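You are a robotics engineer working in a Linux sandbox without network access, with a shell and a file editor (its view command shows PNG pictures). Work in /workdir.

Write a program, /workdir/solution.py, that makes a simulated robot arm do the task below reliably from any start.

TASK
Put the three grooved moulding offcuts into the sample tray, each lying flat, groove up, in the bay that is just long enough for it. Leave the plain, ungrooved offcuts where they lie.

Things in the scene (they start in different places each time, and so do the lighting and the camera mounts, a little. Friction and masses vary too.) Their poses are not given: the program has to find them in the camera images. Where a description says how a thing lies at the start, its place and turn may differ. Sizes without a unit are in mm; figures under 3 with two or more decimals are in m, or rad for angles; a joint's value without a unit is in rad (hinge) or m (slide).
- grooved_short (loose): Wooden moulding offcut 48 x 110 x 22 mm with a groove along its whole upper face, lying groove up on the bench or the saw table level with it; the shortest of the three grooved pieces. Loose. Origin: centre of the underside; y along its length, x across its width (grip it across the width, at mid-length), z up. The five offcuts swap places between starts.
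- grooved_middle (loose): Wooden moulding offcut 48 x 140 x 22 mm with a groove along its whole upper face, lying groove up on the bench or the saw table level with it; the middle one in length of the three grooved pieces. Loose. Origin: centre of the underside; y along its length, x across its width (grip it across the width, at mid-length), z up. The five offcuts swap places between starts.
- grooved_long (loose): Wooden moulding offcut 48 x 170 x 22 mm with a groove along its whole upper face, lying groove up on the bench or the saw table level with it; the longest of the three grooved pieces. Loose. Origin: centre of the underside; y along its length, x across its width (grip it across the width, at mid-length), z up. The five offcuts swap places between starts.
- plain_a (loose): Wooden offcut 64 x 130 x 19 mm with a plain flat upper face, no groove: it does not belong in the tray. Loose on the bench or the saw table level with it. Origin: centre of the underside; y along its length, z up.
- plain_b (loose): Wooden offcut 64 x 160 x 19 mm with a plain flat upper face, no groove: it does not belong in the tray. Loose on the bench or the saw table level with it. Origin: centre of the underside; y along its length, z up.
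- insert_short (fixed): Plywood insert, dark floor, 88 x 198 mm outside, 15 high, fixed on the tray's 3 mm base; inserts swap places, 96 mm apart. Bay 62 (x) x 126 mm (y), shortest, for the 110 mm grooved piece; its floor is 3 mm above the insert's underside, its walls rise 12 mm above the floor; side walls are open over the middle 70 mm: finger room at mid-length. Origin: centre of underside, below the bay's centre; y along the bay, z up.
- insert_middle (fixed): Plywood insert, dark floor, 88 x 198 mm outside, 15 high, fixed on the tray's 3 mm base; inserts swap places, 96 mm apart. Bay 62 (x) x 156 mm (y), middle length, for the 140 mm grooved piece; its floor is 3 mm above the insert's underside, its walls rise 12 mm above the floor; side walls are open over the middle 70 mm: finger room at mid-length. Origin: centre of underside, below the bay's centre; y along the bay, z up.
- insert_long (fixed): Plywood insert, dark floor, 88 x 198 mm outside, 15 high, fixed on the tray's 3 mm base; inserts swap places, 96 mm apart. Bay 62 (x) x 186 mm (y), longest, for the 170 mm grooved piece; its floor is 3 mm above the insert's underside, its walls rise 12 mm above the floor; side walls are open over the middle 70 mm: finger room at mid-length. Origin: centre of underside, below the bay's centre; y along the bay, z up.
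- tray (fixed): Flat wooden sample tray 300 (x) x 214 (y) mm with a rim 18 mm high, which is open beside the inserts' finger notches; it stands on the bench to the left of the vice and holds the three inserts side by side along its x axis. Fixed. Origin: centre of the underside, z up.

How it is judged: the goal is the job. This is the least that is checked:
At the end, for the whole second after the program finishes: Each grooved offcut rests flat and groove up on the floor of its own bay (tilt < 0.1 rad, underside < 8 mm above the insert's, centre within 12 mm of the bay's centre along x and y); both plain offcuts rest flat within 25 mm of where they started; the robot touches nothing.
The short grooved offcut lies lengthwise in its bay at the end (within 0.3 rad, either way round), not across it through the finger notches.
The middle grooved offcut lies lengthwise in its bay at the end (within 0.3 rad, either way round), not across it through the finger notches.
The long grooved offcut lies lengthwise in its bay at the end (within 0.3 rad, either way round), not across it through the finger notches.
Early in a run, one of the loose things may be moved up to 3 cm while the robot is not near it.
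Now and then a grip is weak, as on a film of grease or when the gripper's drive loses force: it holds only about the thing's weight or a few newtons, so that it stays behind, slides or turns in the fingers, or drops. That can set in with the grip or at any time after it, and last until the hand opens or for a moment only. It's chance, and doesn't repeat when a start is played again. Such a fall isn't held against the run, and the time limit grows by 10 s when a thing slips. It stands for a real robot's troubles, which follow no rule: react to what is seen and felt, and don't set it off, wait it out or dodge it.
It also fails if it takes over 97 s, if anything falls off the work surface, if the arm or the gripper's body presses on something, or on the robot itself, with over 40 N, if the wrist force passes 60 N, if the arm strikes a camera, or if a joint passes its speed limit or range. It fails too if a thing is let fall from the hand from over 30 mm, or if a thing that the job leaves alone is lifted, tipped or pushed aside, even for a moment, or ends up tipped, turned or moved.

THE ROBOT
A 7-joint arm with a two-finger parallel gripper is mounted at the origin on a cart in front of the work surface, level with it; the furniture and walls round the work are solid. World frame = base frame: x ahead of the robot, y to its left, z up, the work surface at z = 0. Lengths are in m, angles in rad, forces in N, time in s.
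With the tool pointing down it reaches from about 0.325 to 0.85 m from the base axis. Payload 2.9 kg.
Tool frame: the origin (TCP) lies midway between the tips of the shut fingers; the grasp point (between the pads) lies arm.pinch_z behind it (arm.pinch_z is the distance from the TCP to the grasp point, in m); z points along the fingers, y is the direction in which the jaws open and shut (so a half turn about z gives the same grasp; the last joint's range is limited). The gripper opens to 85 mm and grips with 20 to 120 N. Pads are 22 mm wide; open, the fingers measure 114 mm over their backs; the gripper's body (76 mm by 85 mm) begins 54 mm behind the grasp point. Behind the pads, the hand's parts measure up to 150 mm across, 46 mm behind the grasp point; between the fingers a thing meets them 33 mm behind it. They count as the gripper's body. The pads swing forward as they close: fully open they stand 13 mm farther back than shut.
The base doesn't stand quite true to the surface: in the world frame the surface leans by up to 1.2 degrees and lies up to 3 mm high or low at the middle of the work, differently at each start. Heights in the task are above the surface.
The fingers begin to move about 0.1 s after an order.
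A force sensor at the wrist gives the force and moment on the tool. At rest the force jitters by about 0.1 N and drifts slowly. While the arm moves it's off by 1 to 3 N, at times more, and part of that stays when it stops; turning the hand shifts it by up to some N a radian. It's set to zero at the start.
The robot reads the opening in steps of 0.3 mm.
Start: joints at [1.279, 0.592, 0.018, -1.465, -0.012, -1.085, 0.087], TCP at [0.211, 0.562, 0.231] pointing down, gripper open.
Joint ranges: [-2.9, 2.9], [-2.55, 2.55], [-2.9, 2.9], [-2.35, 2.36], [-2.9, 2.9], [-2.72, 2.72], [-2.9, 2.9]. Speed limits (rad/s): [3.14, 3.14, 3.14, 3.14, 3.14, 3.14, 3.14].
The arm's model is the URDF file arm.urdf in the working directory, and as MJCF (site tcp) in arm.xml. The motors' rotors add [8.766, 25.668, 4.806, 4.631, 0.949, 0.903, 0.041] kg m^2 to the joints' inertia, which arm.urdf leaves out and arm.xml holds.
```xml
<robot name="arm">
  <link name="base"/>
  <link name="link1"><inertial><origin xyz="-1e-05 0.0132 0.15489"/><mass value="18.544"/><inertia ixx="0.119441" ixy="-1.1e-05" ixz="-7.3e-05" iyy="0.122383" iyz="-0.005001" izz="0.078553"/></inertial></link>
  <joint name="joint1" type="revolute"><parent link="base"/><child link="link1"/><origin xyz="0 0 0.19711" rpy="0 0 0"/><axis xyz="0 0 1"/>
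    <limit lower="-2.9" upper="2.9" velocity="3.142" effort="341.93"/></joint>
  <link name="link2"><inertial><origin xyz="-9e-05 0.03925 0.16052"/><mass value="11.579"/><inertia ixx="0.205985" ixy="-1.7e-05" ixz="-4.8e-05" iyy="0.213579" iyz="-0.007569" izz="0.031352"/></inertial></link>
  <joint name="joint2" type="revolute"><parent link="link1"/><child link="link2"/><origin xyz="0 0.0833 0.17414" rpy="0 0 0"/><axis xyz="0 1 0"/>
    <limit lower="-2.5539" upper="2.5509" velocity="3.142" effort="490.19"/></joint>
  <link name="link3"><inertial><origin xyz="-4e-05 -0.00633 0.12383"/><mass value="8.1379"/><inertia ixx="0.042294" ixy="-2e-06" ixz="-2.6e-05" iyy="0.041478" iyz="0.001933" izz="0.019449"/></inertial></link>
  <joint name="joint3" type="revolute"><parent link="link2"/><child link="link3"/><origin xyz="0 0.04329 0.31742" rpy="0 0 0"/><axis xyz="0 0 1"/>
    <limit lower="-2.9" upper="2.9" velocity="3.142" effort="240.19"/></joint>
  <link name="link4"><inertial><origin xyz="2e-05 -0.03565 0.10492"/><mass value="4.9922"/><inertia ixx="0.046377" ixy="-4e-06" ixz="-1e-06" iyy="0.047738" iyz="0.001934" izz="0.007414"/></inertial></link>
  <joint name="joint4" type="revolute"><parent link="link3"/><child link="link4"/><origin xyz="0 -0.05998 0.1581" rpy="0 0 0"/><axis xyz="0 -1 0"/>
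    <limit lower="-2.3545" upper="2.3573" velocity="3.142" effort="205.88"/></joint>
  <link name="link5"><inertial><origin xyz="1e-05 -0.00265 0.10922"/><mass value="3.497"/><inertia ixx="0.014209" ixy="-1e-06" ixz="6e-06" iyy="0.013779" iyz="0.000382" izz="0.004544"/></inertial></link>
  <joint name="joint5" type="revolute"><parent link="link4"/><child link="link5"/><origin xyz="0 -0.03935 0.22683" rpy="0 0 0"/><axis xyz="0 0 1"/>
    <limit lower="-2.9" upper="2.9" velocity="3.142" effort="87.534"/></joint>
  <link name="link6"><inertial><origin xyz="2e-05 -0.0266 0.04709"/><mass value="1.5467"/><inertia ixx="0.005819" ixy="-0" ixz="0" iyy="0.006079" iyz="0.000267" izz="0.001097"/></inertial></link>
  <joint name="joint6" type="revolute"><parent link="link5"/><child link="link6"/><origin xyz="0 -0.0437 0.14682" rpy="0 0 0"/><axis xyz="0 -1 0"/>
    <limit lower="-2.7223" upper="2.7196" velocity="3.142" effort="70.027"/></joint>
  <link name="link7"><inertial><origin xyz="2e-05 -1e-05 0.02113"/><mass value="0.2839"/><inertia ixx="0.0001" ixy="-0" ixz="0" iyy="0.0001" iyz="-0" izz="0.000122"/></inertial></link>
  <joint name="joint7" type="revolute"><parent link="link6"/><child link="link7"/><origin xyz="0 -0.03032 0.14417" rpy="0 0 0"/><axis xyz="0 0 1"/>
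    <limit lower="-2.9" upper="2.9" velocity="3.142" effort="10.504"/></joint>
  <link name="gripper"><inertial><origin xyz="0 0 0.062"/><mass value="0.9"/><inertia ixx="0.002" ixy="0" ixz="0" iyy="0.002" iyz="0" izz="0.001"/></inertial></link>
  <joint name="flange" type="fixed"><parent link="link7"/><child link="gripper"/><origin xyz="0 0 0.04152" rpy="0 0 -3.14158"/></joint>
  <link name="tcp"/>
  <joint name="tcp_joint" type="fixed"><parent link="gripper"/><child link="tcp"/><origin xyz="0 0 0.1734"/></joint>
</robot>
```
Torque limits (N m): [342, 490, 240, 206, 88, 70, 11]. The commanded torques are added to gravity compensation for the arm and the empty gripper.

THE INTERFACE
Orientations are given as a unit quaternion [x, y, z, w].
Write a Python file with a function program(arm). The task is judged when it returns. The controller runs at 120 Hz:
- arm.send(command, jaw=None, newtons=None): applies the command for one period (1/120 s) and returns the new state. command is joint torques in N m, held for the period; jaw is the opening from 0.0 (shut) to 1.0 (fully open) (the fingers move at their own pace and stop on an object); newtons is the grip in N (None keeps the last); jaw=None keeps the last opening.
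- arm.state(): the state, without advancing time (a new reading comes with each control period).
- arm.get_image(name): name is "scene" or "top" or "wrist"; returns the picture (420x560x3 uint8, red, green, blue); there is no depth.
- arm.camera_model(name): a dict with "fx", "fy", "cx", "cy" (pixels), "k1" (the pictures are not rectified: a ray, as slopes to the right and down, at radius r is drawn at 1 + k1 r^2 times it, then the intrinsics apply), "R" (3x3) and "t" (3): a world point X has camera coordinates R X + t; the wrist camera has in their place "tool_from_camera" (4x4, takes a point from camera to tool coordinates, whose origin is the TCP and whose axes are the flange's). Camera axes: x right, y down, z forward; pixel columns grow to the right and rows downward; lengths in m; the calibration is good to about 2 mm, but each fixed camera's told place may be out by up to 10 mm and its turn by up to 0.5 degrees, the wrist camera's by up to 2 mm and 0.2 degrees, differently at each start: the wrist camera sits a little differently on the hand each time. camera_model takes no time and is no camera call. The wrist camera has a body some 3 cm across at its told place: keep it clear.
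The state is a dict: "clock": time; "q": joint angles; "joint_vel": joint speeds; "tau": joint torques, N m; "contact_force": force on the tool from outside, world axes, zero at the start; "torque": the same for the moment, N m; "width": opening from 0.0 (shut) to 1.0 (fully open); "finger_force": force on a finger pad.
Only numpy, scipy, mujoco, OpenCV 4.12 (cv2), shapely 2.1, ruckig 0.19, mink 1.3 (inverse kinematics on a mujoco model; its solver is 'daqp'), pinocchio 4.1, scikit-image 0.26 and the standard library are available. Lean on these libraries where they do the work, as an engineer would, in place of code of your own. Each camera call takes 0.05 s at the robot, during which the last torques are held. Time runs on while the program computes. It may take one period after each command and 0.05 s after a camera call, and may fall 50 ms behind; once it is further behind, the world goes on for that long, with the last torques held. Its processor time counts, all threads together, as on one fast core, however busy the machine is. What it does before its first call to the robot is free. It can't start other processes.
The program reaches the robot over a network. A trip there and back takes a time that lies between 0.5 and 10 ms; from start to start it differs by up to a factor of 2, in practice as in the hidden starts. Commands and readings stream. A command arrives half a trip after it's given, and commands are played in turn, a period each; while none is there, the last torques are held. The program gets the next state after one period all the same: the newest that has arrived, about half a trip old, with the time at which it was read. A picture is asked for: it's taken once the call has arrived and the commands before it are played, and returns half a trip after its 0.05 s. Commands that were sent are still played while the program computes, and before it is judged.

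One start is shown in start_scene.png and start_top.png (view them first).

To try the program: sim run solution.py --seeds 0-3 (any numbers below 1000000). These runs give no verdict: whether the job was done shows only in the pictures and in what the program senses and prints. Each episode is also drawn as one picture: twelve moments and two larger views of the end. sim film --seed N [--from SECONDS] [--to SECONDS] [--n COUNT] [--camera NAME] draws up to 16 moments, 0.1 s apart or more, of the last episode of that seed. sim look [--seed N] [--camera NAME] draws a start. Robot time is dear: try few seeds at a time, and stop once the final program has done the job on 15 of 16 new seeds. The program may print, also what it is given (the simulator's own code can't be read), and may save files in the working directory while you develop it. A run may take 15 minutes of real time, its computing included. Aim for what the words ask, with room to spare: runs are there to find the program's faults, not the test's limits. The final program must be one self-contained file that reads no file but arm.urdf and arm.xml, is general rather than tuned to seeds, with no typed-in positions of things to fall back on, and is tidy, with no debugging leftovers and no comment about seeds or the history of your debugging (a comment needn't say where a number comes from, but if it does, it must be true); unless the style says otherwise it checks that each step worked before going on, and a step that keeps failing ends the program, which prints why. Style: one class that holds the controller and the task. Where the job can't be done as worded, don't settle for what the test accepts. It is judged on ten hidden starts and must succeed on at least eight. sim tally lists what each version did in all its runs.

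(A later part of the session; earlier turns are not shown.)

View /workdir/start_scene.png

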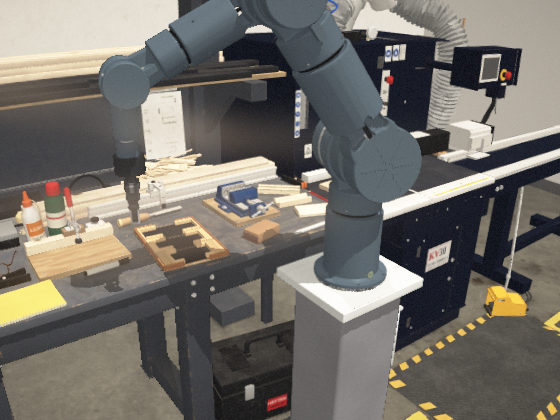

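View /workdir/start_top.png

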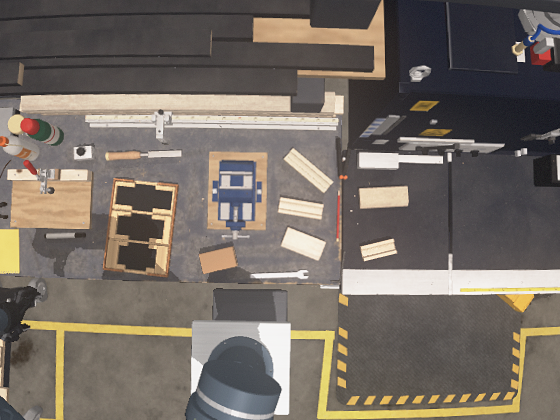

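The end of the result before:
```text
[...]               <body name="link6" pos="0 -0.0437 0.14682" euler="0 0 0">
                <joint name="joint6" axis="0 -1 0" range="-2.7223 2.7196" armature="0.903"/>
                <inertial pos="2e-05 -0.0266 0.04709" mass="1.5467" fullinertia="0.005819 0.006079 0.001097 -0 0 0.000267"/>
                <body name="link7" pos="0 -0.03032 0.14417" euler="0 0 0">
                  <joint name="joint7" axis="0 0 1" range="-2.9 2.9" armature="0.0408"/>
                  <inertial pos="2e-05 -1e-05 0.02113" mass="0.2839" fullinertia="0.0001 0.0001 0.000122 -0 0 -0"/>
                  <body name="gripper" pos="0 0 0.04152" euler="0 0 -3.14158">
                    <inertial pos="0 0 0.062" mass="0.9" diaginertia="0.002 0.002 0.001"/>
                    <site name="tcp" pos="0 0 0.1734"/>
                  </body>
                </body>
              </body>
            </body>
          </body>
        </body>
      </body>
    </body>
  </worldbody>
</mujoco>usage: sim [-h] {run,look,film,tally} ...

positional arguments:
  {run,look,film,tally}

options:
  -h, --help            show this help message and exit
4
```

```bash
cd /workdir; sim run --help; sim look --help; sim film --help; for s in 1 2 3; do sim look --seed $s --camera top; done; sim look --seed 1 --camera wrist; ls pics; sim tally
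```

```text
usage: sim run [-h] [--seeds SEEDS] [--film] program

positional arguments:
  program

options:
  -h, --help     show this help message and exit
  --seeds SEEDS
  --film
usage: sim look [-h] [--seed SEED] [--camera CAMERA]

options:
  -h, --help       show this help message and exit
  --seed SEED
  --camera CAMERA
usage: sim film [-h] [--seed SEED] [--from START] [--to STOP] [--n N]
                [--camera CAMERA]

options:
  -h, --help       show this help message and exit
  --seed SEED
  --from START
  --to STOP
  --n N
  --camera CAMERA
picture: /workdir/pics/look_1.png
picture: /workdir/pics/look_2.png
picture: /workdir/pics/look_3.png
picture: /workdir/pics/look_4.png
look_1.png
look_2.png
look_3.png
look_4.png
no runs yet
```

```bash
cd /workdir; python3 -c "
import cv2,numpy as np
ims=[cv2.imread(f'pics/look_{i}.png') for i in range(1,5)]
print([i.shape for i in ims])
ims=[cv2.resize(i,(840,630),interpolation=cv2.INTER_CUBIC) for i in ims]
cv2.imwrite('m.png',np.vstack([np.hstack(ims[:2]),np.hstack(ims[2:])]))"
```

View /workdir/m.png

```text
[(420, 560, 3), (420, 560, 3), (420, 560, 3), (420, 560, 3)]
```

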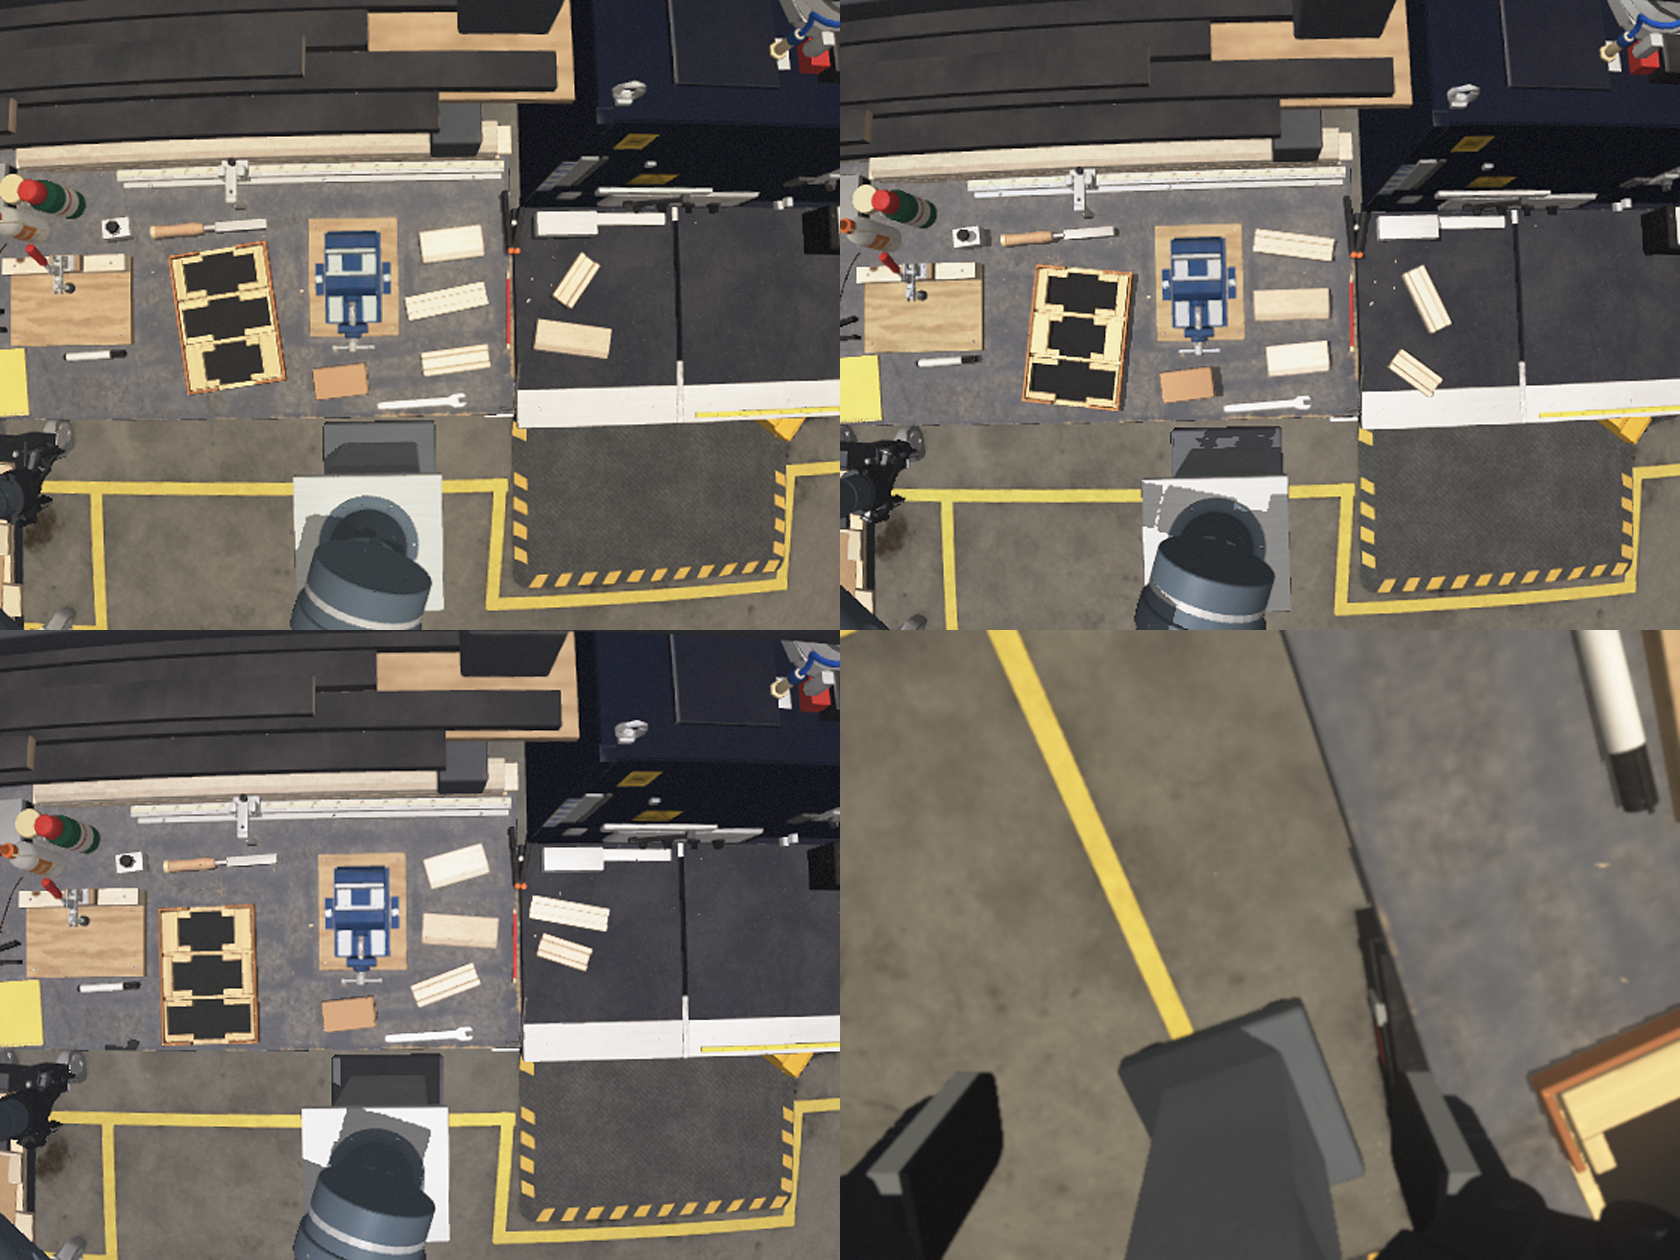

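```bash
cd /workdir; mkdir -p d; cat > probe.py <<'E'
import numpy as np, pickle, cv2
def program(arm):
    np.set_printoptions(precision=4,suppress=True)
    print(arm.pinch_z, arm.state(), [a for a in dir(arm) if not a.startswith('_')])
    D={}
    for n in ['scene','top','wrist']:
        print(n,arm.camera_model(n)); D[n]=(arm.camera_model(n),arm.get_image(n))
    print(arm.state())
    for i in range(10): s=arm.send(np.zeros(7)); print(s['clock'],s['q'],s['joint_vel'])
    pickle.dump(D,open('d/probe.pkl','wb'))
E
sim run probe.py --seeds 1; ls d pics
```

```text
seed 1: ran (1.53 s)
  peaks (forces smoothed over 0.04 s; joint_speed as a share of its limit): {'wrist_N': 0.34, 'joint_speed': 0.01}
  printed:
    0.0187 {'clock': 0.0, 'q': array([ 1.2788,  0.6017,  0.02  , -1.4714, -0.0105, -1.0849,  0.0872]), 'joint_vel': array([-0.0016, -0.0001,  0.002 ,  0.0015,  0.0011,  0.0014,  0.0008]), 'tau': array([ -1.4985, -80.9793,  -7.5955,  22.8926,  -1.8099,  -0.0332,
             0.0042]), 'contact_force': array([0., 0., 0.]), 'torque': array([ 0.0041, -0.0093,  0.0028]), 'finger_force': 0.0, 'width': 0.9985948477751755} ['PlanningError', 'camera_model', 'get_image', 'pinch_z', 'send', 'state']
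    scene {'fx': 530.3991861735145, 'fy': 530.3991861735145, 'cx': 280.1643062825873, 'cy': 203.27218879855675, 'k1': -0.14565770137089354, 'R': array([[-0.5743, -0.8186,  0.0037],
           [-0.3195,  0.22  , -0.9217],
           [ 0.7537, -0.5305, -0.3879]]), 't': array([0.2475, 0.2069, 1.5312])}
    top {'fx': 422.0371502212727, 'fy': 422.0371502212727, 'cx': 272.1459233067015, 'cy': 210.88861541999964, 'k1': -0.11239900827391282, 'R': array([[-0.0191, -0.9998,  0.0049],
           [-0.9998,  0.0191, -0.0067],
           [ 0.0066, -0.005 , -1.    ]]), 't': array([-0.0741,  0.4826,  1.3422])}
    wrist {'fx': 449.4329288537713, 'fy': 449.4329288537713, 'cx': 278.3480730426589, 'cy': 209.16226514690837, 'k1': -0.011898867161895432, 'tool_from_camera': array([[ 0.0009, -0.9525, -0.3046,  0.0776],
           [ 1.    ,  0.001 , -0.0001,  0.011 ],
           [ 0.0004, -0.3046,  0.9525, -0.1427],
           [ 0.    ,  0.    ,  0.    ,  1.    ]])}
    {'clock': 0.15, 'q': array([ 1.2788,  0.6017,  0.0201, -1.4714, -0.0105, -1.0849,  0.0872]), 'joint_vel': array([-0.0001, -0.0017,  0.0004, -0.0006, -0.0002,  0.0012, -0.0001]), 'tau': array([ -1.4959, -82.9824,  -7.5973,  23.429 ,  -1.8208,  -0.0324,
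             0.0033]), 'contact_force': array([-0.0323,  0.0547,  0.0435]), 'torque': array([-0.011 ,  0.014 , -0.0075]), 'finger_force': 0.0, 'width': 0.9985948477751755}
    0.1583 [ 1.2788  0.6017  0.0201 -1.4714 -0.0105 -1.0849  0.0872] [ 0.0018  0.0017 -0.0009 -0.0001  0.0018  0.0016 -0.0023]
    0.1667 [ 1.2788  0.6017  0.0201 -1.4714 -0.0105 -1.0849  0.0872] [-0.0004  0.0001 -0.0022  0.001  -0.0004  0.0001 -0.0012]
    0.175 [ 1.2788  0.6017  0.0201 -1.4714 -0.0105 -1.0849  0.0872] [-0.0004 -0.0011 -0.0023  0.0014  0.0008 -0.0004 -0.0003]
    0.1833 [ 1.2788  0.6017  0.0201 -1.4714 -0.0105 -1.0849  0.0872] [ 0.0004  0.0004  0.0005 -0.0001 -0.0003 -0.001   0.0004]
    0.1917 [ 1.2788  0.6017  0.0201 -1.4714 -0.0105 -1.0849  0.0872] [ 0.0003  0.0001  0.0008 -0.0008  0.0014 -0.0004  0.0004]
    0.2 [ 1.2788  0.6017  0.02   -1.4714 -0.0105 -1.0849  0.0872] [ 0.0001  0.0012  0.0008 -0.0011  0.0012  0.0001 -0.0029]
    0.2083 [ 1.2788  0.6016  0.02   -1.4714 -0.0105 -1.0849  0.0872] [-0.0004 -0.0008  0.001  -0.0005 -0.0004 -0.0011  0.0002]
    0.2167 [ 1.2788  0.6017  0.02   -1.4714 -0.0105 -1.0849  0.0872] [ 0.0008  0.0006  0.0004  0.0011  0.0008 -0.0014  0.0002]
    0.225 [ 1.2788  0.6017  0.0201 -1.4714 -0.0105 -1.0849  0.0872] [ 0.0011  0.0002  0.0001 -0.0007  0.0002  0.0001 -0.0008]
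    0.2333 [ 1.2788  0.6016  0.02   -1.4714 -0.0105 -1.0849  0.0872] [ 0.0006  0.0005 -0.0003 -0.0009  0.0004  0.0015 -0.0013]
seed 1 drawn, picture: /workdir/pics/film_1_1.png
1 run
d:
probe.pkl

pics:
film_1_1.png
look_1.png
look_2.png
look_3.png
look_4.png
```

```bash
cd /workdir; cat > ortho.py <<'E'
import numpy as np,cv2,pickle
D=pickle.load(open('d/probe.pkl','rb'))
m,im=D['top']
xs=np.arange(0.95,0.1,-0.001); ys=np.arange(0.75,-0.85,-0.001)
X,Y=np.meshgrid(xs,ys,indexing='ij')
P=np.stack([X,Y,0*X+.01],-1)@m['R'].T+m['t']
s=P[...,:2]/P[...,2:]; s=s*(1+m['k1']*(s**2).sum(-1,keepdims=True))
o=cv2.remap(im,(s[...,0]*m['fx']+m['cx']).astype('f4'),(s[...,1]*m['fy']+m['cy']).astype('f4'),cv2.INTER_CUBIC)[...,::-1].copy()
for i in range(50,850,100): cv2.line(o,(0,i),(1600,i),(0,255,0),1); cv2.putText(o,'%.1f'%xs[i],(0,i),0,.5,(0,255,255))
for i in range(50,1600,100): cv2.line(o,(i,0),(i,850),(0,255,0),1); cv2.putText(o,'%.1f'%ys[i],(i,15),0,.5,(0,255,255))
cv2.imwrite('m.png',o)
cv2.imwrite('m2.png',cv2.resize(D['scene'][1][...,::-1],None,fx=2.5,fy=2.5,interpolation=cv2.INTER_CUBIC))
E
python3 ortho.py
```

View /workdir/m.png

View /workdir/m2.png

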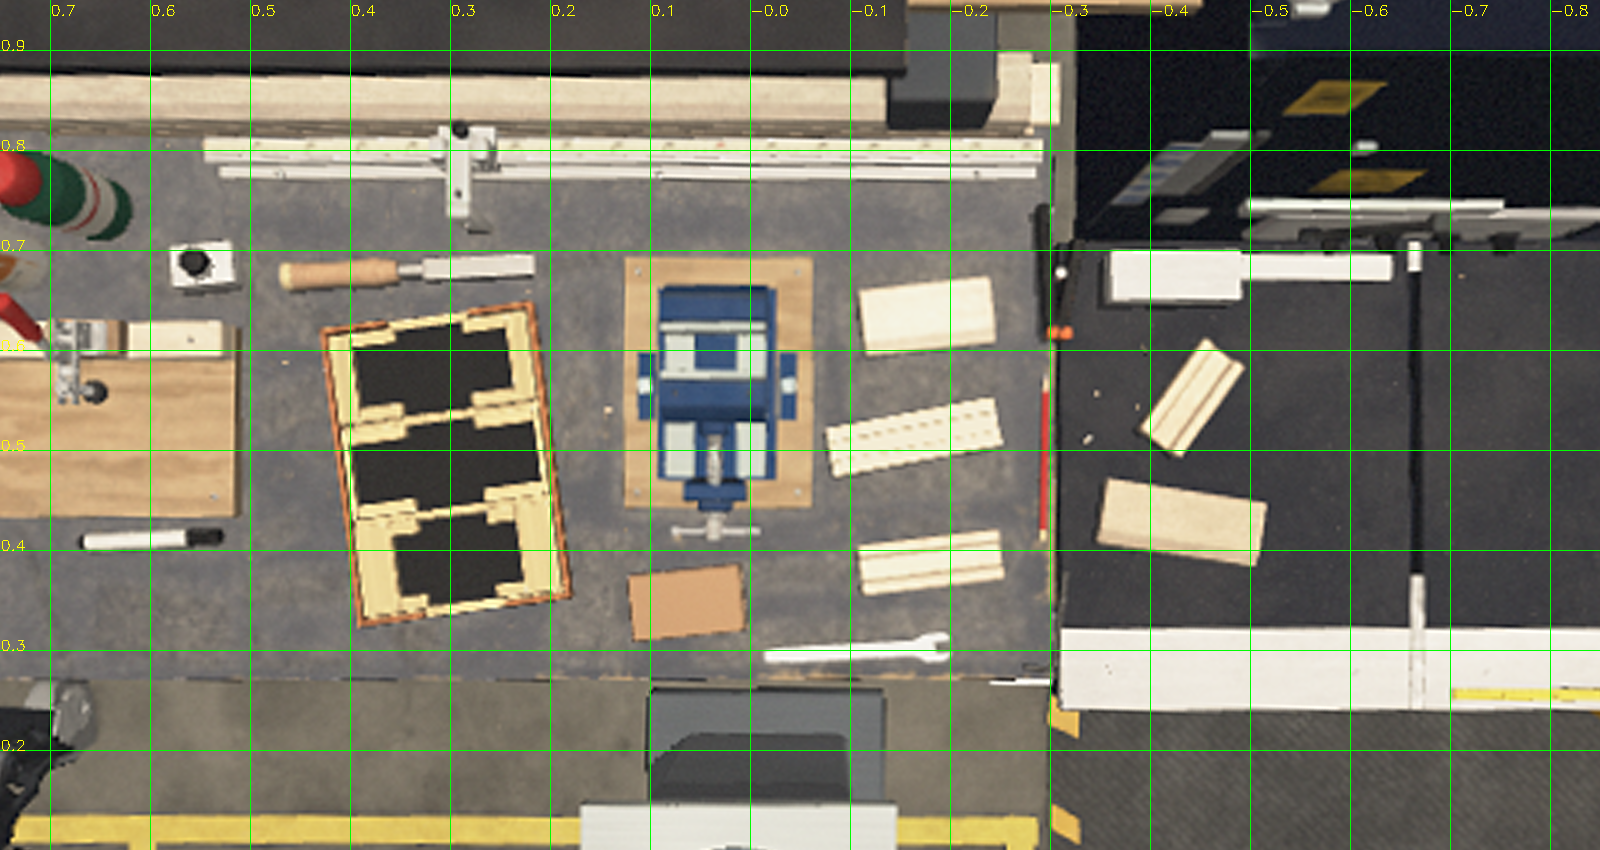

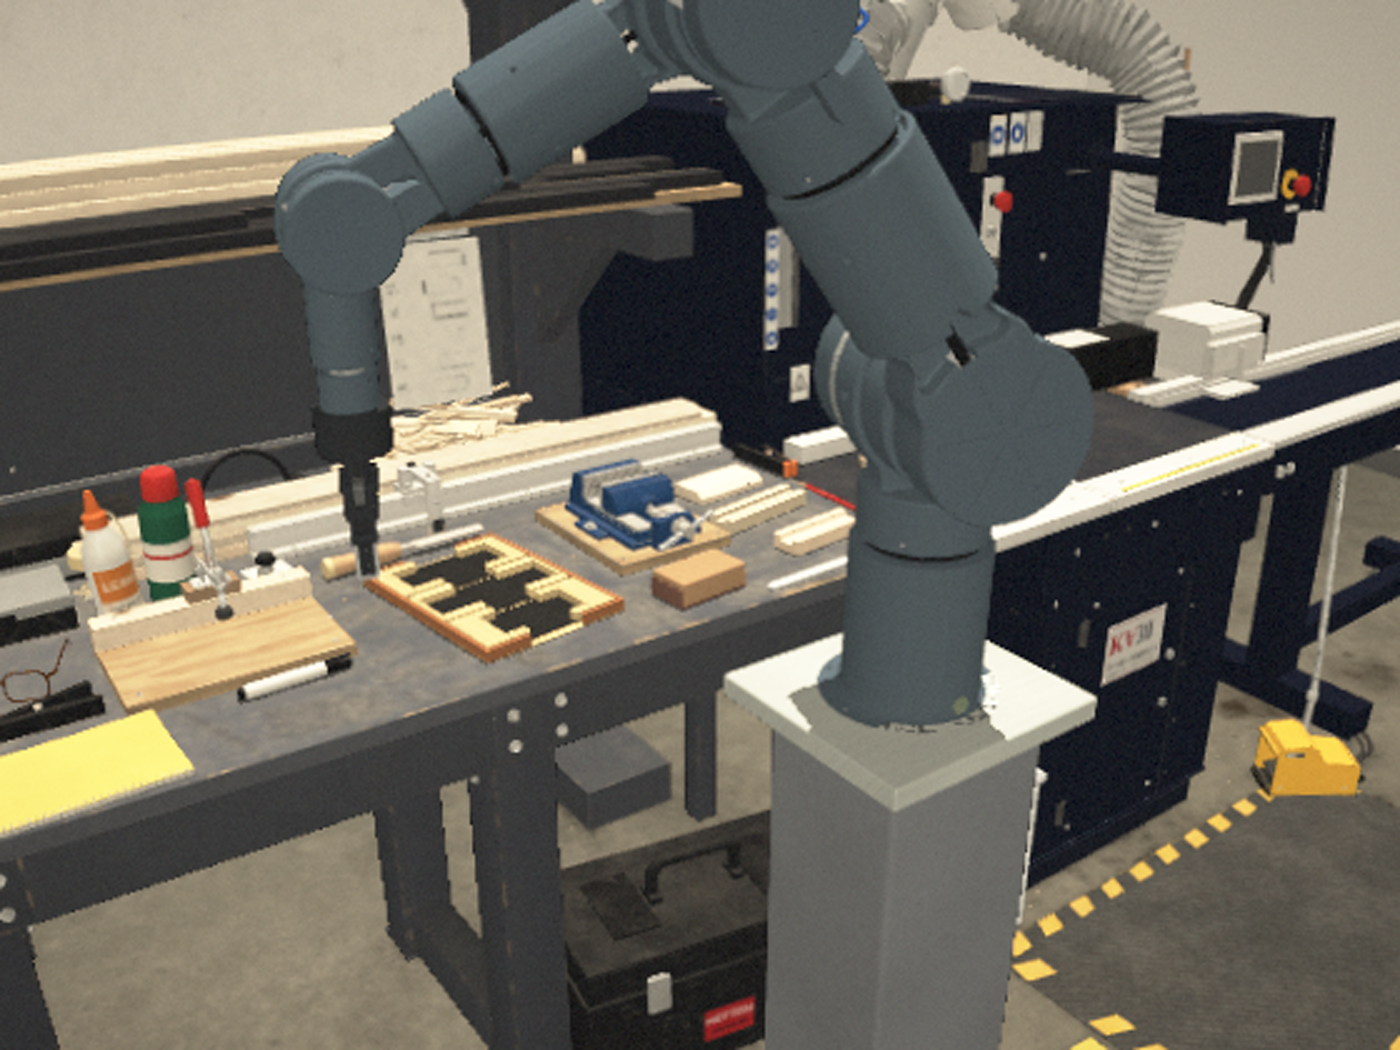

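```bash
cd /workdir; cat > base.py <<'E'
import cv2, mink, mujoco, numpy as np, ruckig
from scipy.interpolate import CubicSpline
from scipy.spatial.transform import Rotation as Rot, Slerp
DT=1/120
def pose(p,R=np.eye(3)):
    T=np.eye(4);T[:3,:3]=R;T[:3,3]=p;return T
def down(p,yaw): return pose(p,Rot.from_euler('xz',[np.pi,yaw]).as_matrix())
class Base:
    def __init__(s,arm):
        s.model=mujoco.MjModel.from_xml_path('arm.xml'); s.model.opt.gravity[:]=0
        s.model.opt.disableflags|=mujoco.mjtDisableBit.mjDSBL_CONSTRAINT
        s.data=mujoco.MjData(s.model); s.cfg=mink.Configuration(s.model)
        s.task=mink.FrameTask('tcp','site',1.,.5)
        s.post=mink.PostureTask(s.model,cost=np.array([0,0,.3,0,0,0,0])); s.post.set_target(np.zeros(7))
        s.arm=arm; s.s=arm.state(); s.qr=s.s['q'].copy(); s.I=np.zeros(7); s.log=[]; s.jaw=1.; s.N=60
    def fk(s,q):
        s.data.qpos[:]=q; mujoco.mj_kinematics(s.model,s.data)
        return pose(s.data.site_xpos[0],s.data.site_xmat[0].reshape(3,3))
    def ik(s,T,q):
        s.cfg.update(q); s.task.set_target(mink.SE3.from_matrix(T))
        for i in range(30):
            v=mink.solve_ik(s.cfg,[s.task,s.post],1.,'daqp',damping=1e-8,limits=[])
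            s.cfg.integrate_inplace(v*min(1,.4/max(abs(v).max(),1e-9)),1.)
            if abs(v).max()<2e-3: break
        return s.cfg.q
    def tick(s,q,v=np.zeros(7),a=np.zeros(7),cmp=None):
        st=s.s; qc,vc=cmp if cmp else (q,v)
        e=qc-st['q']; ed=vc-st['joint_vel']
        s.I+=e*DT*1800
        d=s.data; d.qpos[:]=q; d.qvel[:]=v; d.qacc[:]=a+380*e+32*ed+s.I
        mujoco.mj_inverse(s.model,d); tau=d.qfrc_inverse.copy()
        s.log.append(np.r_[st['clock'],qc,vc,st['q'],st['joint_vel'],tau,a,st['contact_force'],st['width'],st['finger_force']])
        s.s=s.arm.send(tau,s.jaw,s.N); s.qr=q
    def wait(s,t):
        for i in range(int(t/DT)): s.tick(s.qr)
    def move(s,T,v=.5,acc=1.5):
        T0=s.fk(s.qr); sl=Slerp([0,1],Rot.from_matrix([T0[:3,:3],T[:3,:3]]))
        u=np.linspace(0,1,9); Q=[s.qr]
        for k in u[1:]: Q.append(s.ik(pose(T0[:3,3]*(1-k)+k*T[:3,3],sl(k).as_matrix()),Q[-1]))
        sp=CubicSpline(u,Q); L=max(np.linalg.norm(T[:3,3]-T0[:3,3]),abs(sp(u,1)).max()*v/1.6,1e-4)
        i=ruckig.InputParameter(1); i.current_position=[0.];i.target_position=[1.];i.max_velocity=[v/L];i.max_acceleration=[acc/L];i.max_jerk=[8*acc/L]
        tr=ruckig.Trajectory(1); ruckig.Ruckig(1).calculate(i,tr)
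        def at(t):
            p,pv,pa=[x[0] for x in tr.at_time(min(max(t,0),tr.duration))]
            return sp(p),sp(p,1)*pv,sp(p,1)*pa+sp(p,2)*pv*pv
        s.wait(.03)
        t0=s.s['clock']+.02
        while s.s['clock']-t0<tr.duration:
            t=s.s['clock']-t0
            s.tick(*at(t+.014),cmp=at(t)[:2])
        s.qr=Q[-1]
E
cat base.py > collect.py; cat >> collect.py <<'E'
import pickle,time
def program(arm):
    b=Base(arm); shots=[]
    def snap(n):
        b.wait(.3); im=arm.get_image('wrist'); b.s=arm.state()
        shots.append((n,b.fk(b.s['q']),im)); print(n,round(b.s['clock'],2),np.round(b.s['q']-b.qr,4),np.round(b.qr,2),np.round(b.s['contact_force'],1),b.s['width'],b.s['finger_force'])
    top=arm.get_image('top')
    b.move(down([.48,.3,.25],np.pi/2)); snap('tray')
    b.move(down([.48,.3,.12],np.pi/2)); snap('tray')
    b.move(down([.5,0.04,.25],np.pi/2)); snap('vice')
    b.move(down([.4,0.04,.2],np.pi/2)); snap('vice')
    b.move(down([.6,0.0,.2],np.pi/2)); snap('vice')
    b.move(down([.51,-.165,.2],np.pi/2)); snap('p')
    b.move(down([.55,-.44,.15],np.pi/2+.9)); snap('p')
    b.move(down([.386,-.182,.15],np.pi/2+.12)); snap('p')
    b.move(down([.386,-.182,.08],np.pi/2+.12)); snap('p')
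    b.move(down([.386,-.182,.008],np.pi/2+.12),.04); snap('p')
    b.jaw=0; b.wait(.8); snap('p')
    b.move(down([.386,-.182,.06],np.pi/2+.12),.2); snap('p')
    b.move(down([.386,-.182,.009],np.pi/2+.12),.04)
    b.jaw=.8; b.wait(.6)
    b.move(down([.386,-.182,.1],np.pi/2+.12),.2)
    pickle.dump(dict(shots=shots,top=top,cams={n:arm.camera_model(n) for n in['top','wrist']},log=np.array(b.log)),open('d/c1.pkl','wb'))
E
sim run collect.py --seeds 1; python3 -c "
import pickle,cv2,numpy as np
D=pickle.load(open('d/c1.pkl','rb'));I=[s[2][...,::-1] for s in D['shots']]
cv2.imwrite('m.png',np.vstack([np.hstack(I[i:i+3]) for i in range(0,12,3)]))"; python3 -c "import matplotlib"
```

View /workdir/m.png

```text
seed 1: ran (20.67 s)
  peaks (forces smoothed over 0.04 s; joint_speed as a share of its limit): {'wrist_N': 49.83, 'joint_speed': 0.93}
  printed:
    tray 1.66 [-0.0014  0.     -0.0008  0.0007  0.0011 -0.0006 -0.0165] [ 0.64  0.52  0.   -1.55 -0.   -1.08 -0.93] [ 0.9  0.8 -0. ] 0.9985948477751755 0.0
    tray 2.78 [-0.0014  0.0004 -0.0004 -0.0011  0.0009  0.005  -0.0165] [ 0.64  0.68  0.   -1.67 -0.   -0.79 -0.93] [0.5 1.3 0.1] 0.9985948477751755 0.0
    vice 4.22 [-0.0016 -0.0003  0.0007  0.0003  0.001  -0.0022 -0.0129] [ 0.17  0.4   0.   -1.74 -0.   -1.   -1.4 ] [ 0.6  1.  -0.5] 0.9985948477751755 0.0
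    vice 5.31 [ 0.0002 -0.0002  0.0004 -0.0036  0.0008  0.0049  0.0022] [ 0.22  0.29  0.   -2.07  0.   -0.77 -1.35] [0.7 1.  0.4] 0.9985948477751755 0.0
    vice 6.6 [-0.0007  0.0006  0.0013  0.0048  0.001  -0.0047 -0.005 ] [ 0.08  0.63  0.   -1.49 -0.   -1.02 -1.49] [ 0.4  1.2 -0.2] 0.9985948477751755 0.0
    p 7.84 [-0.0012 -0.0004 -0.0006 -0.0017  0.001   0.0019 -0.0092] [-0.23  0.52  0.   -1.7  -0.   -0.92 -1.8 ] [0.5 1.1 0.1] 0.9985948477751755 0.0
    p 9.57 [-6.000e-04  5.000e-04  1.000e-04  3.000e-03 -2.400e-03 -2.400e-03
      1.791e-01] [-0.61  0.88  0.   -1.14 -0.   -1.12 -3.08] [1.  2.3 0.3] 0.9985948477751755 0.0
    p 11.21 [ 0.0009 -0.0002 -0.0009 -0.0032 -0.0027  0.0031  0.0315] [-0.33  0.42  0.   -2.06 -0.   -0.66 -2.02] [1. 1. 0.] 0.9985948477751755 0.0
    p 12.18 [ 0.001   0.0005 -0.0005 -0.0006  0.0017  0.004  -0.0019] [-0.33  0.57  0.   -2.11 -0.   -0.47 -2.02] [0.8 0.6 0. ] 0.9985948477751755 0.0
    p 14.5 [-0.0006  0.0001  0.0013 -0.0001  0.0014  0.0007 -0.0019] [-0.33  0.73  0.   -2.12 -0.   -0.29 -2.02] [ 0.5  1.4 -0.2] 0.9985948477751755 0.0
    p 15.65 [ 0.0003 -0.0001  0.0003  0.001   0.0017  0.0001 -0.0021] [-0.33  0.73  0.   -2.12 -0.   -0.29 -2.02] [ 2.6 13.7 47.7] 0.5453864168618267 66.07917718123645
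    p 16.57 [-0.0006 -0.0004 -0.0014 -0.0001  0.0016 -0.0012 -0.0019] [-0.33  0.61  0.   -2.11 -0.   -0.42 -2.02] [ 0.3  1.  -1.1] 0.5453864168618267 61.37460110185202
seed 1 drawn, picture: /workdir/pics/film_2_1.png
1 run
Traceback (most recent call last):
  File "<string>", line 1, in <module>
    import matplotlib
ModuleNotFoundError: No module named 'matplotlib'
```

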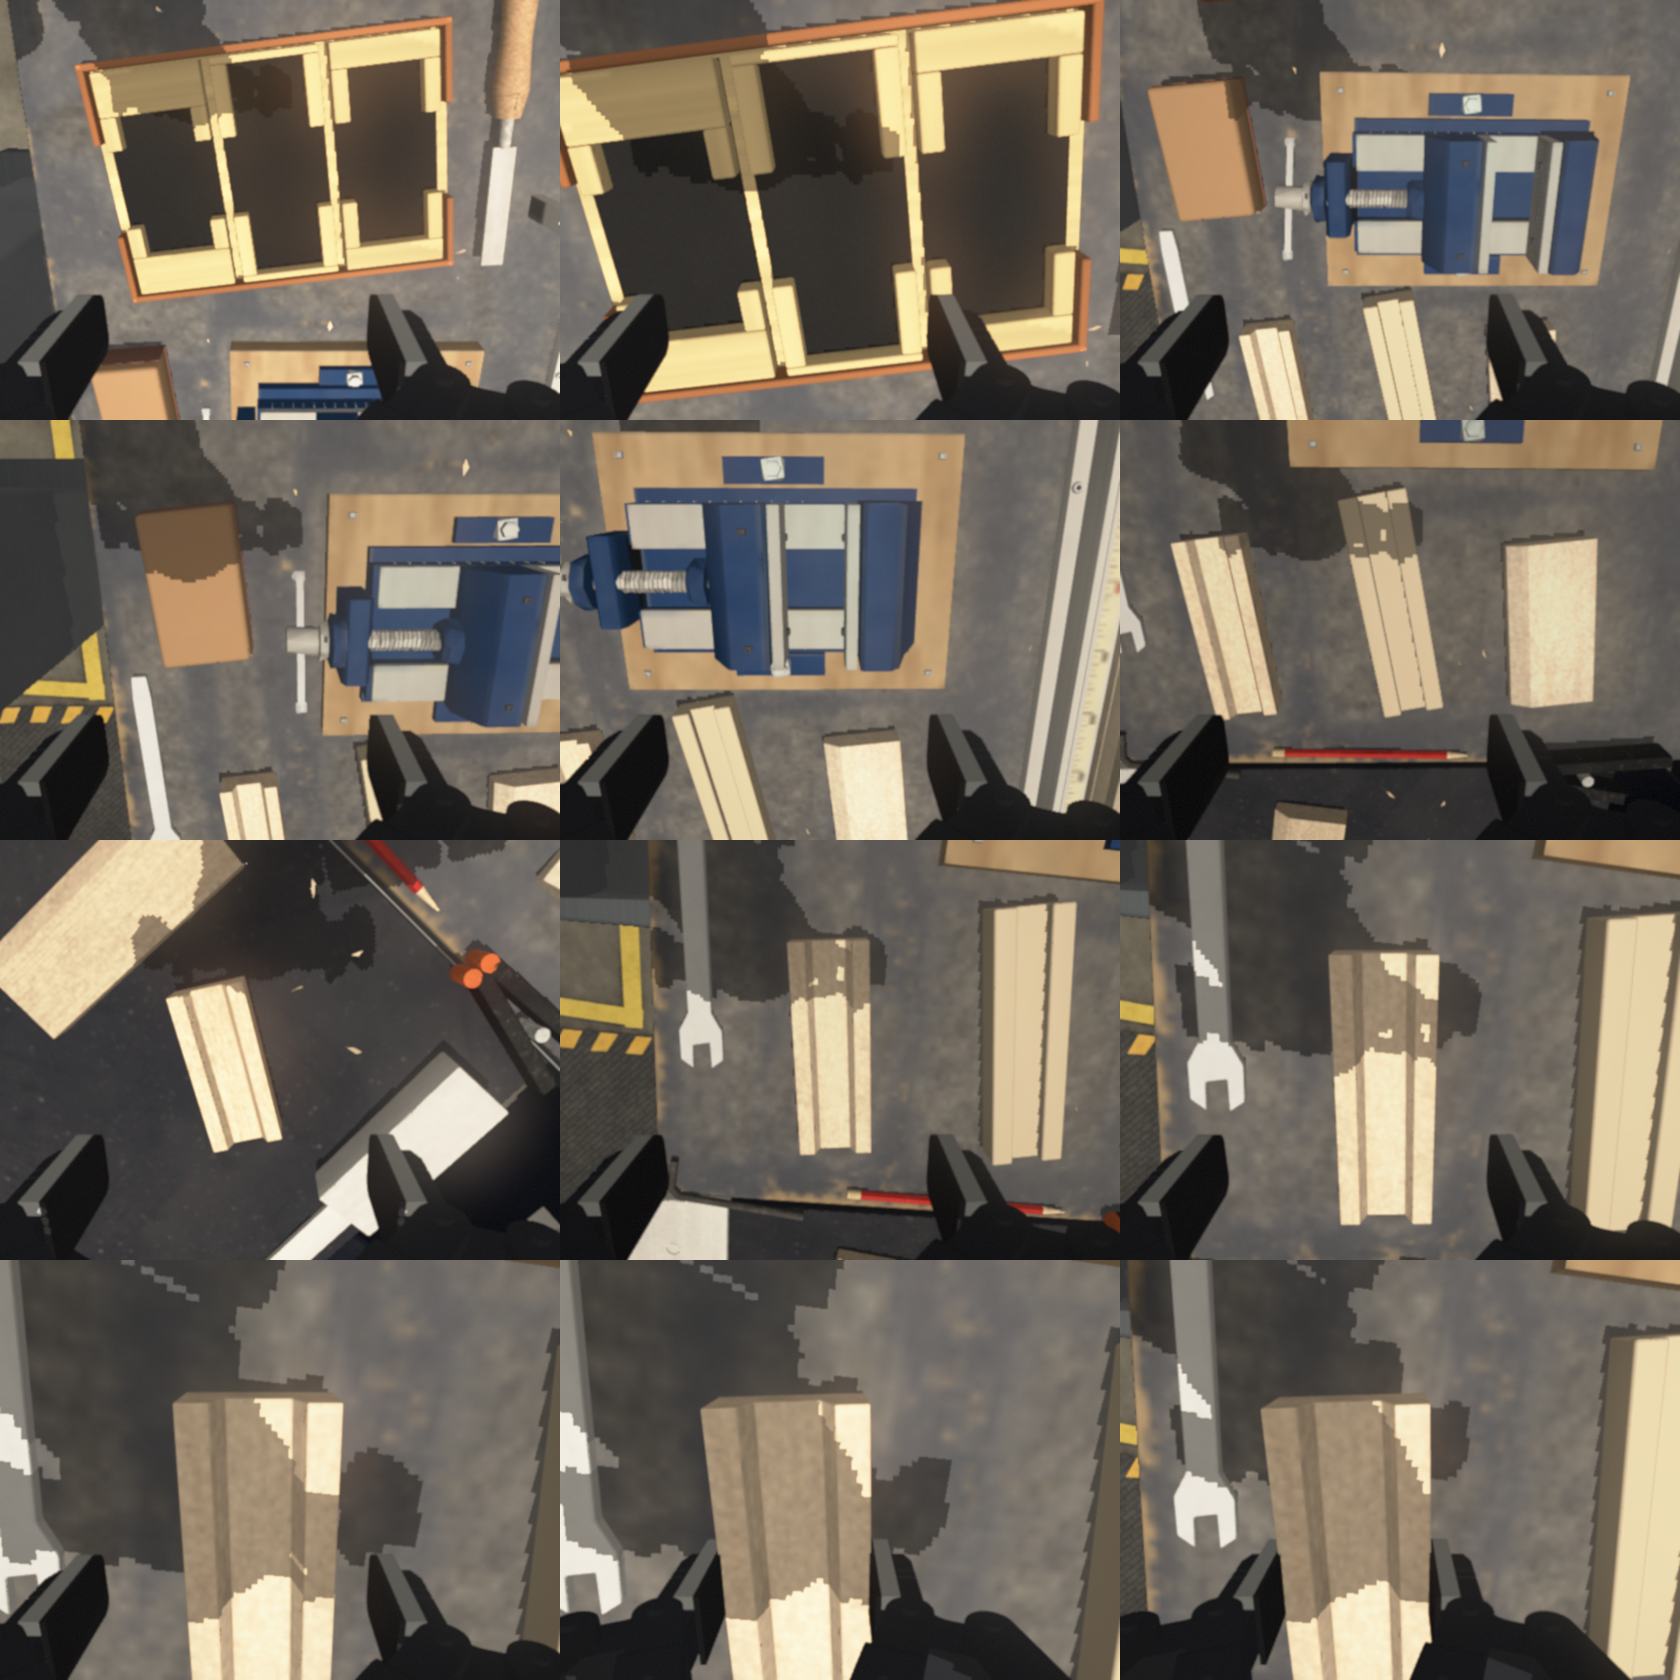

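```bash
cd /workdir; cat > an.py <<'E'
import pickle,numpy as np,mujoco
from scipy.signal import savgol_filter as sg
np.set_printoptions(precision=4,suppress=True,linewidth=200)
D=pickle.load(open('d/c1.pkl','rb'));L=D['log']
t=L[:,0];qc,vc,q,v,tau,a=[L[:,1+7*i:8+7*i] for i in range(6)];F=L[:,43:46]
print(np.unique(np.round(np.diff(t),3),return_counts=True))
m=mujoco.MjModel.from_xml_path('arm.xml');m.opt.gravity[:]=0;m.opt.disableflags|=1;d=mujoco.MjData(m)
acc=sg(v,15,2,deriv=1,delta=1/120,axis=0);ts=sg(tau,15,1,axis=0)
ID=[]
for i in range(len(t)):
    d.qpos[:]=q[i];d.qvel[:]=v[i];d.qacc[:]=acc[i];mujoco.mj_inverse(m,d);ID.append(d.qfrc_inverse.copy())
ID=np.array(ID)
for j in range(7):
  for lag in(1,2):
    k=(abs(v[:,j])>.03)&((t<8)|(t>11))&(t<14);
    if k.sum()<10: continue
    A=np.c_[np.sign(v[k,j]),v[k,j],np.ones(k.sum()),ID[k,j]];y=(np.roll(ts,lag,0)-ID)[k,j];c=np.linalg.lstsq(A,y,rcond=None)[0];print(j,lag,k.sum(),c,(A@c-y).std())
print(abs(qc-q)[t<8].max(0))
for i in np.where((t>14.4)&(t<16.3))[0][::5]: print(L[i,0].round(2),L[i,43:])
for i in np.where((t>4.2)&(t<6.7))[0][::8]: print(L[i,0].round(2),(qc-q)[i],vc[i,[1,3,5,6]],F[i])
E
python3 an.py; for s in $(seq 4 19); do sim look --seed $s --camera top; done | tail -1
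```

```text
(array([0.008, 0.058, 0.067]), array([2231,   12,    1]))
0 1 457 [22.9791 18.8112  0.0842 -0.0185] 0.8799040183724132
0 2 457 [22.3926 21.7021  0.6262 -0.0348] 1.5535352792912318
1 1 767 [42.131  33.1974  0.0455 -0.0357] 1.9576721510041752
1 2 767 [40.6339 42.3593  0.0842 -0.0491] 3.560896016691068
2 1 28 [ 6.6847 27.0443 -6.6847 -0.0202] 0.4992213969487052
2 2 28 [ 6.088  48.4258 -6.088  -0.1063] 0.5997535718778865
3 1 566 [15.7503 12.5232 -0.0113 -0.0435] 0.591852008928889
3 2 566 [15.2976 14.1334 -0.155  -0.0691] 1.1334990321992553
4 1 25 [2.923  3.5155 2.923  0.3166] 0.02269879110018315
4 2 25 [2.8969 6.9014 2.8969 0.3479] 0.04187908912427852
5 1 696 [ 6.8448  3.2362 -0.0052 -0.0696] 0.11976211606375521
5 2 696 [ 6.7589  3.6253  0.0012 -0.1115] 0.22453265385189156
6 1 432 [ 0.8152  0.346   0.0022 -0.0527] 0.00982043470724229
6 2 432 [ 0.8143  0.3541  0.0046 -0.1302] 0.016471820176088007
[0.0092 0.0074 0.0051 0.015  0.011  0.0323 0.0836]
14.41 [ 0.5402  1.2702 -0.0846  0.9986  0.    ]
14.5 [ 0.5135  1.381  -0.1709  0.9986  0.    ]
14.54 [0.6834 1.2759 0.2198 0.9986 0.    ]
14.58 [ 0.3169  1.1949 -0.0409  0.9986  0.    ]
14.62 [ 0.6284  1.1398 -0.3709  0.9717  0.    ]
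14.67 [0.7381 1.132  0.0096 0.9103 0.    ]
14.71 [ 0.652   1.1558 -0.1288  0.845   0.    ]
14.75 [ 0.7222  0.9642 -0.0301  0.7758  0.    ]
14.79 [1.0085 0.9747 0.1451 0.7067 0.    ]
14.83 [0.9819 1.2266 0.1648 0.6337 0.0029]
14.88 [-0.4897  2.6265 17.7123  0.5607 14.0823]
14.92 [ 1.0229  0.8352  2.6729  0.5454 60.9123]
14.96 [ 0.174   4.3418 20.252   0.5454 63.0939]
15.0 [ 0.771   2.7721 16.4641  0.5454 62.6887]
15.04 [ 0.7355  3.2628 17.6773  0.5454 62.717 ]
15.08 [ 0.5791  3.0167 17.3668  0.5454 62.7106]
15.12 [ 0.5409  3.1088 17.4988  0.5454 62.711 ]
15.17 [ 0.5423  3.6418 19.4438  0.5454 62.8422]
15.21 [ 0.417   4.3466 25.4009  0.5454 63.522 ]
15.25 [ 0.5516  5.4708 29.8791  0.5454 64.0467]
15.29 [ 0.5845  5.9276 34.2528  0.5454 64.5091]
15.33 [ 0.3965  6.4635 36.7945  0.5454 64.8143]
15.38 [ 0.4349  6.7681 39.5969  0.5454 65.11  ]
15.42 [ 0.5542  7.1385 41.4364  0.5454 65.3163]
15.46 [ 0.419   7.4493 43.6224  0.5454 65.5488]
15.5 [ 1.2721  9.6081 44.2577  0.5454 65.7173]
15.54 [ 2.0083 11.4597 44.9167  0.5454 65.8015]
15.58 [ 2.2215 12.5828 46.1309  0.5454 65.9408]
15.68 [ 2.5113 13.7146 48.4413  0.5454 66.126 ]
15.72 [ 2.8159 13.8524 48.0729  0.5454 66.1314]
15.76 [ 2.4914 13.7475 47.7471  0.5454 66.1261]
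15.8 [ 2.0651  3.4143  5.6189  0.5454 61.4725]
15.84 [-1.0476  1.0313 -4.9441  0.5454 61.3994]
15.88 [-0.5989  1.0382 -3.679   0.5454 61.4017]
15.92 [ 2.6418  0.7498 -0.8198  0.5454 61.3887]
15.97 [ 1.825  -0.0472  0.7083  0.5454 61.3863]
16.01 [ 1.1831 -0.2125  0.0287  0.5454 61.3869]
16.05 [ 0.2331  0.7183 -0.5259  0.5454 61.3872]
16.09 [-0.1092  0.1025  0.1984  0.5454 61.386 ]
16.13 [-0.1461  0.7605 -0.2882  0.5454 61.3861]
16.18 [-0.2526  1.6956 -0.3161  0.5454 61.3778]
16.22 [-0.5189  1.0385 -1.2119  0.5454 61.3738]
16.26 [ 0.4116  1.347  -1.0162  0.5454 61.3744]
4.22 [ 0.0016  0.0003 -0.0007 -0.0003 -0.001   0.0022  0.0129] [0. 0. 0. 0.] [ 0.5619  1.0171 -0.4925]
4.29 [ 0.0016  0.0003 -0.0007 -0.0004 -0.001   0.0022  0.0129] [-0.0031 -0.0089  0.0058  0.0009] [ 0.4555  1.1113 -0.4198]
4.36 [ 0.0021 -0.0004 -0.0009 -0.0044 -0.001   0.0049  0.0133] [-0.0512 -0.1476  0.0964  0.0145] [ 1.2203  1.261  -0.4248]
4.42 [ 0.004  -0.0005 -0.0011 -0.0123 -0.0007  0.0164  0.0152] [-0.1493 -0.4345  0.2852  0.044 ] [3.2695 0.0585 2.4681]
4.49 [ 0.0069 -0.0003 -0.0005 -0.0138 -0.0007  0.0285  0.0192] [-0.2475 -0.7365  0.489   0.0792] [1.9187 1.1442 1.8643]
4.56 [ 0.0068 -0.0005 -0.0006 -0.0127 -0.0008  0.0301  0.0256] [-0.3022 -0.9333  0.6311  0.1098] [2.1157 0.3963 1.4005]
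4.62 [ 0.0051 -0.0002 -0.0006 -0.0104 -0.001   0.0251  0.0336] [-0.2965 -0.9632  0.6667  0.1258] [2.6413 0.7133 0.323 ]
4.69 [ 0.0036 -0.     -0.0004 -0.0071 -0.001   0.0177  0.042 ] [-0.2436 -0.8391  0.5955  0.1215] [ 1.0771 -0.5875 -1.527 ]
4.76 [ 0.0023  0.0001 -0.0004 -0.0037 -0.0011  0.0103  0.0475] [-0.1586 -0.5778  0.4191  0.0909] [-0.3665  0.1026 -0.5974]
4.82 [ 0.0014  0.0001 -0.0003 -0.0005 -0.0011  0.0035  0.0397] [-0.0763 -0.2887  0.2125  0.0478] [-0.579   1.3414 -1.0865]
4.89 [ 0.0007  0.0001 -0.0004  0.002  -0.001  -0.0017  0.0272] [-0.0178 -0.0685  0.0507  0.0116] [ 0.0574  0.7461 -0.5   ]
4.96 [ 0.0002  0.0001 -0.0004  0.0035 -0.0009 -0.0046  0.0157] [0. 0. 0. 0.] [ 0.1663  0.2482 -0.1662]
5.03 [-0.0001  0.0001 -0.0005  0.0036 -0.0008 -0.005   0.0073] [0. 0. 0. 0.] [0.6377 0.4883 0.1168]
5.09 [-0.0002  0.0002 -0.0005  0.0036 -0.0008 -0.0049  0.002 ] [0. 0. 0. 0.] [0.4928 0.7136 0.3001]
5.16 [-0.0002  0.0002 -0.0005  0.0036 -0.0008 -0.0049 -0.0009] [0. 0. 0. 0.] [0.8141 0.6072 0.1801]
5.22 [-0.0002  0.0002 -0.0005  0.0036 -0.0008 -0.005  -0.002 ] [0. 0. 0. 0.] [0.7372 0.851  0.3348]
5.34 [-0.0002  0.0002 -0.0005  0.0036 -0.0008 -0.005  -0.0021] [ 0.  0. -0. -0.] [0.8203 0.9488 0.2915]
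5.41 [-0.0005  0.0007 -0.0004  0.0044 -0.0008 -0.0052 -0.0025] [ 0.0282  0.0432 -0.015  -0.0176] [0.7295 0.7406 0.2727]
5.48 [-0.0039  0.0046 -0.      0.0092 -0.001  -0.0073 -0.0056] [ 0.1381  0.2123 -0.0742 -0.0848] [-2.2194  0.2033 -0.2   ]
5.54 [-0.0087  0.0065 -0.0006  0.0106 -0.0011 -0.0153 -0.0143] [ 0.293   0.4562 -0.1632 -0.173 ] [-0.3684  1.7221  1.2449]
5.61 [-0.0086  0.0047 -0.0006  0.01   -0.0011 -0.0244 -0.0283] [ 0.4469  0.711  -0.2641 -0.2469] [-0.732   2.125  -0.6294]
5.68 [-0.0067  0.0033 -0.0006  0.0087 -0.0011 -0.025  -0.0468] [ 0.6013  0.9837 -0.3824 -0.3022] [-0.4471  1.6798 -0.3571]
5.74 [-0.0045  0.0023 -0.0008  0.0074 -0.001  -0.0209 -0.0658] [ 0.7133  1.2044 -0.4911 -0.3186] [-0.7595  1.9619 -0.3945]
5.81 [-0.0023  0.0013 -0.0009  0.0063 -0.0009 -0.0153 -0.0662] [ 0.7479  1.3022 -0.5543 -0.2935] [-0.4426  0.2671 -0.6873]
5.88 [-0.0007  0.001  -0.0011  0.005  -0.0009 -0.0101 -0.0534] [ 0.7029  1.2571 -0.5542 -0.2428] [1.2109 0.5441 0.0423]
5.94 [ 0.0003  0.0007 -0.0012  0.0034 -0.0008 -0.0057 -0.0365] [ 0.5754  1.0508 -0.4754 -0.1778] [ 1.5075  0.2017 -0.7544]
6.01 [ 0.0007  0.0005 -0.0013  0.0011 -0.0008 -0.0019 -0.0207] [ 0.4207  0.7796 -0.3589 -0.1193] [1.8001 0.4584 0.3705]
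6.08 [ 0.0008  0.0003 -0.0014 -0.0012 -0.0008  0.001  -0.0087] [ 0.2584  0.4834 -0.225  -0.0692] [ 2.5952 -0.4012  1.1792]
6.14 [ 0.001  -0.0001 -0.0014 -0.003  -0.0009  0.003  -0.0009] [ 0.0981  0.1843 -0.0862 -0.0255] [ 1.7784  0.934  -0.1234]
6.21 [ 0.0008 -0.0002 -0.0014 -0.0045 -0.001   0.0044  0.0034] [ 0.0102  0.0191 -0.0089 -0.0026] [0.5677 0.9397 0.2667]
6.28 [ 0.0006 -0.0002 -0.0014 -0.0049 -0.001   0.0047  0.005 ] [0. 0. 0. 0.] [0.1066 0.9994 0.3606]
6.34 [ 0.0007 -0.0007 -0.0014 -0.0047 -0.001   0.0047  0.0051] [0. 0. 0. 0.] [-0.2602  1.1455 -0.3144]
6.41 [ 0.0007 -0.0006 -0.0013 -0.0047 -0.001   0.0047  0.0051] [0. 0. 0. 0.] [-0.0809  0.8711 -0.0032]
6.48 [ 0.0006 -0.0006 -0.0014 -0.0048 -0.001   0.0047  0.005 ] [0. 0. 0. 0.] [0.3841 1.1343 0.0146]
6.6 [ 0.0007 -0.0006 -0.0013 -0.0048 -0.001   0.0047  0.005 ] [0. 0. 0. 0.] [ 0.3546  1.1694 -0.1893]
6.67 [ 0.0006 -0.0006 -0.0014 -0.0048 -0.001   0.0047  0.005 ] [-0.0024 -0.0046  0.0021 -0.004 ] [0.1257 0.9339 0.26  ]
picture: /workdir/pics/look_20.png
```

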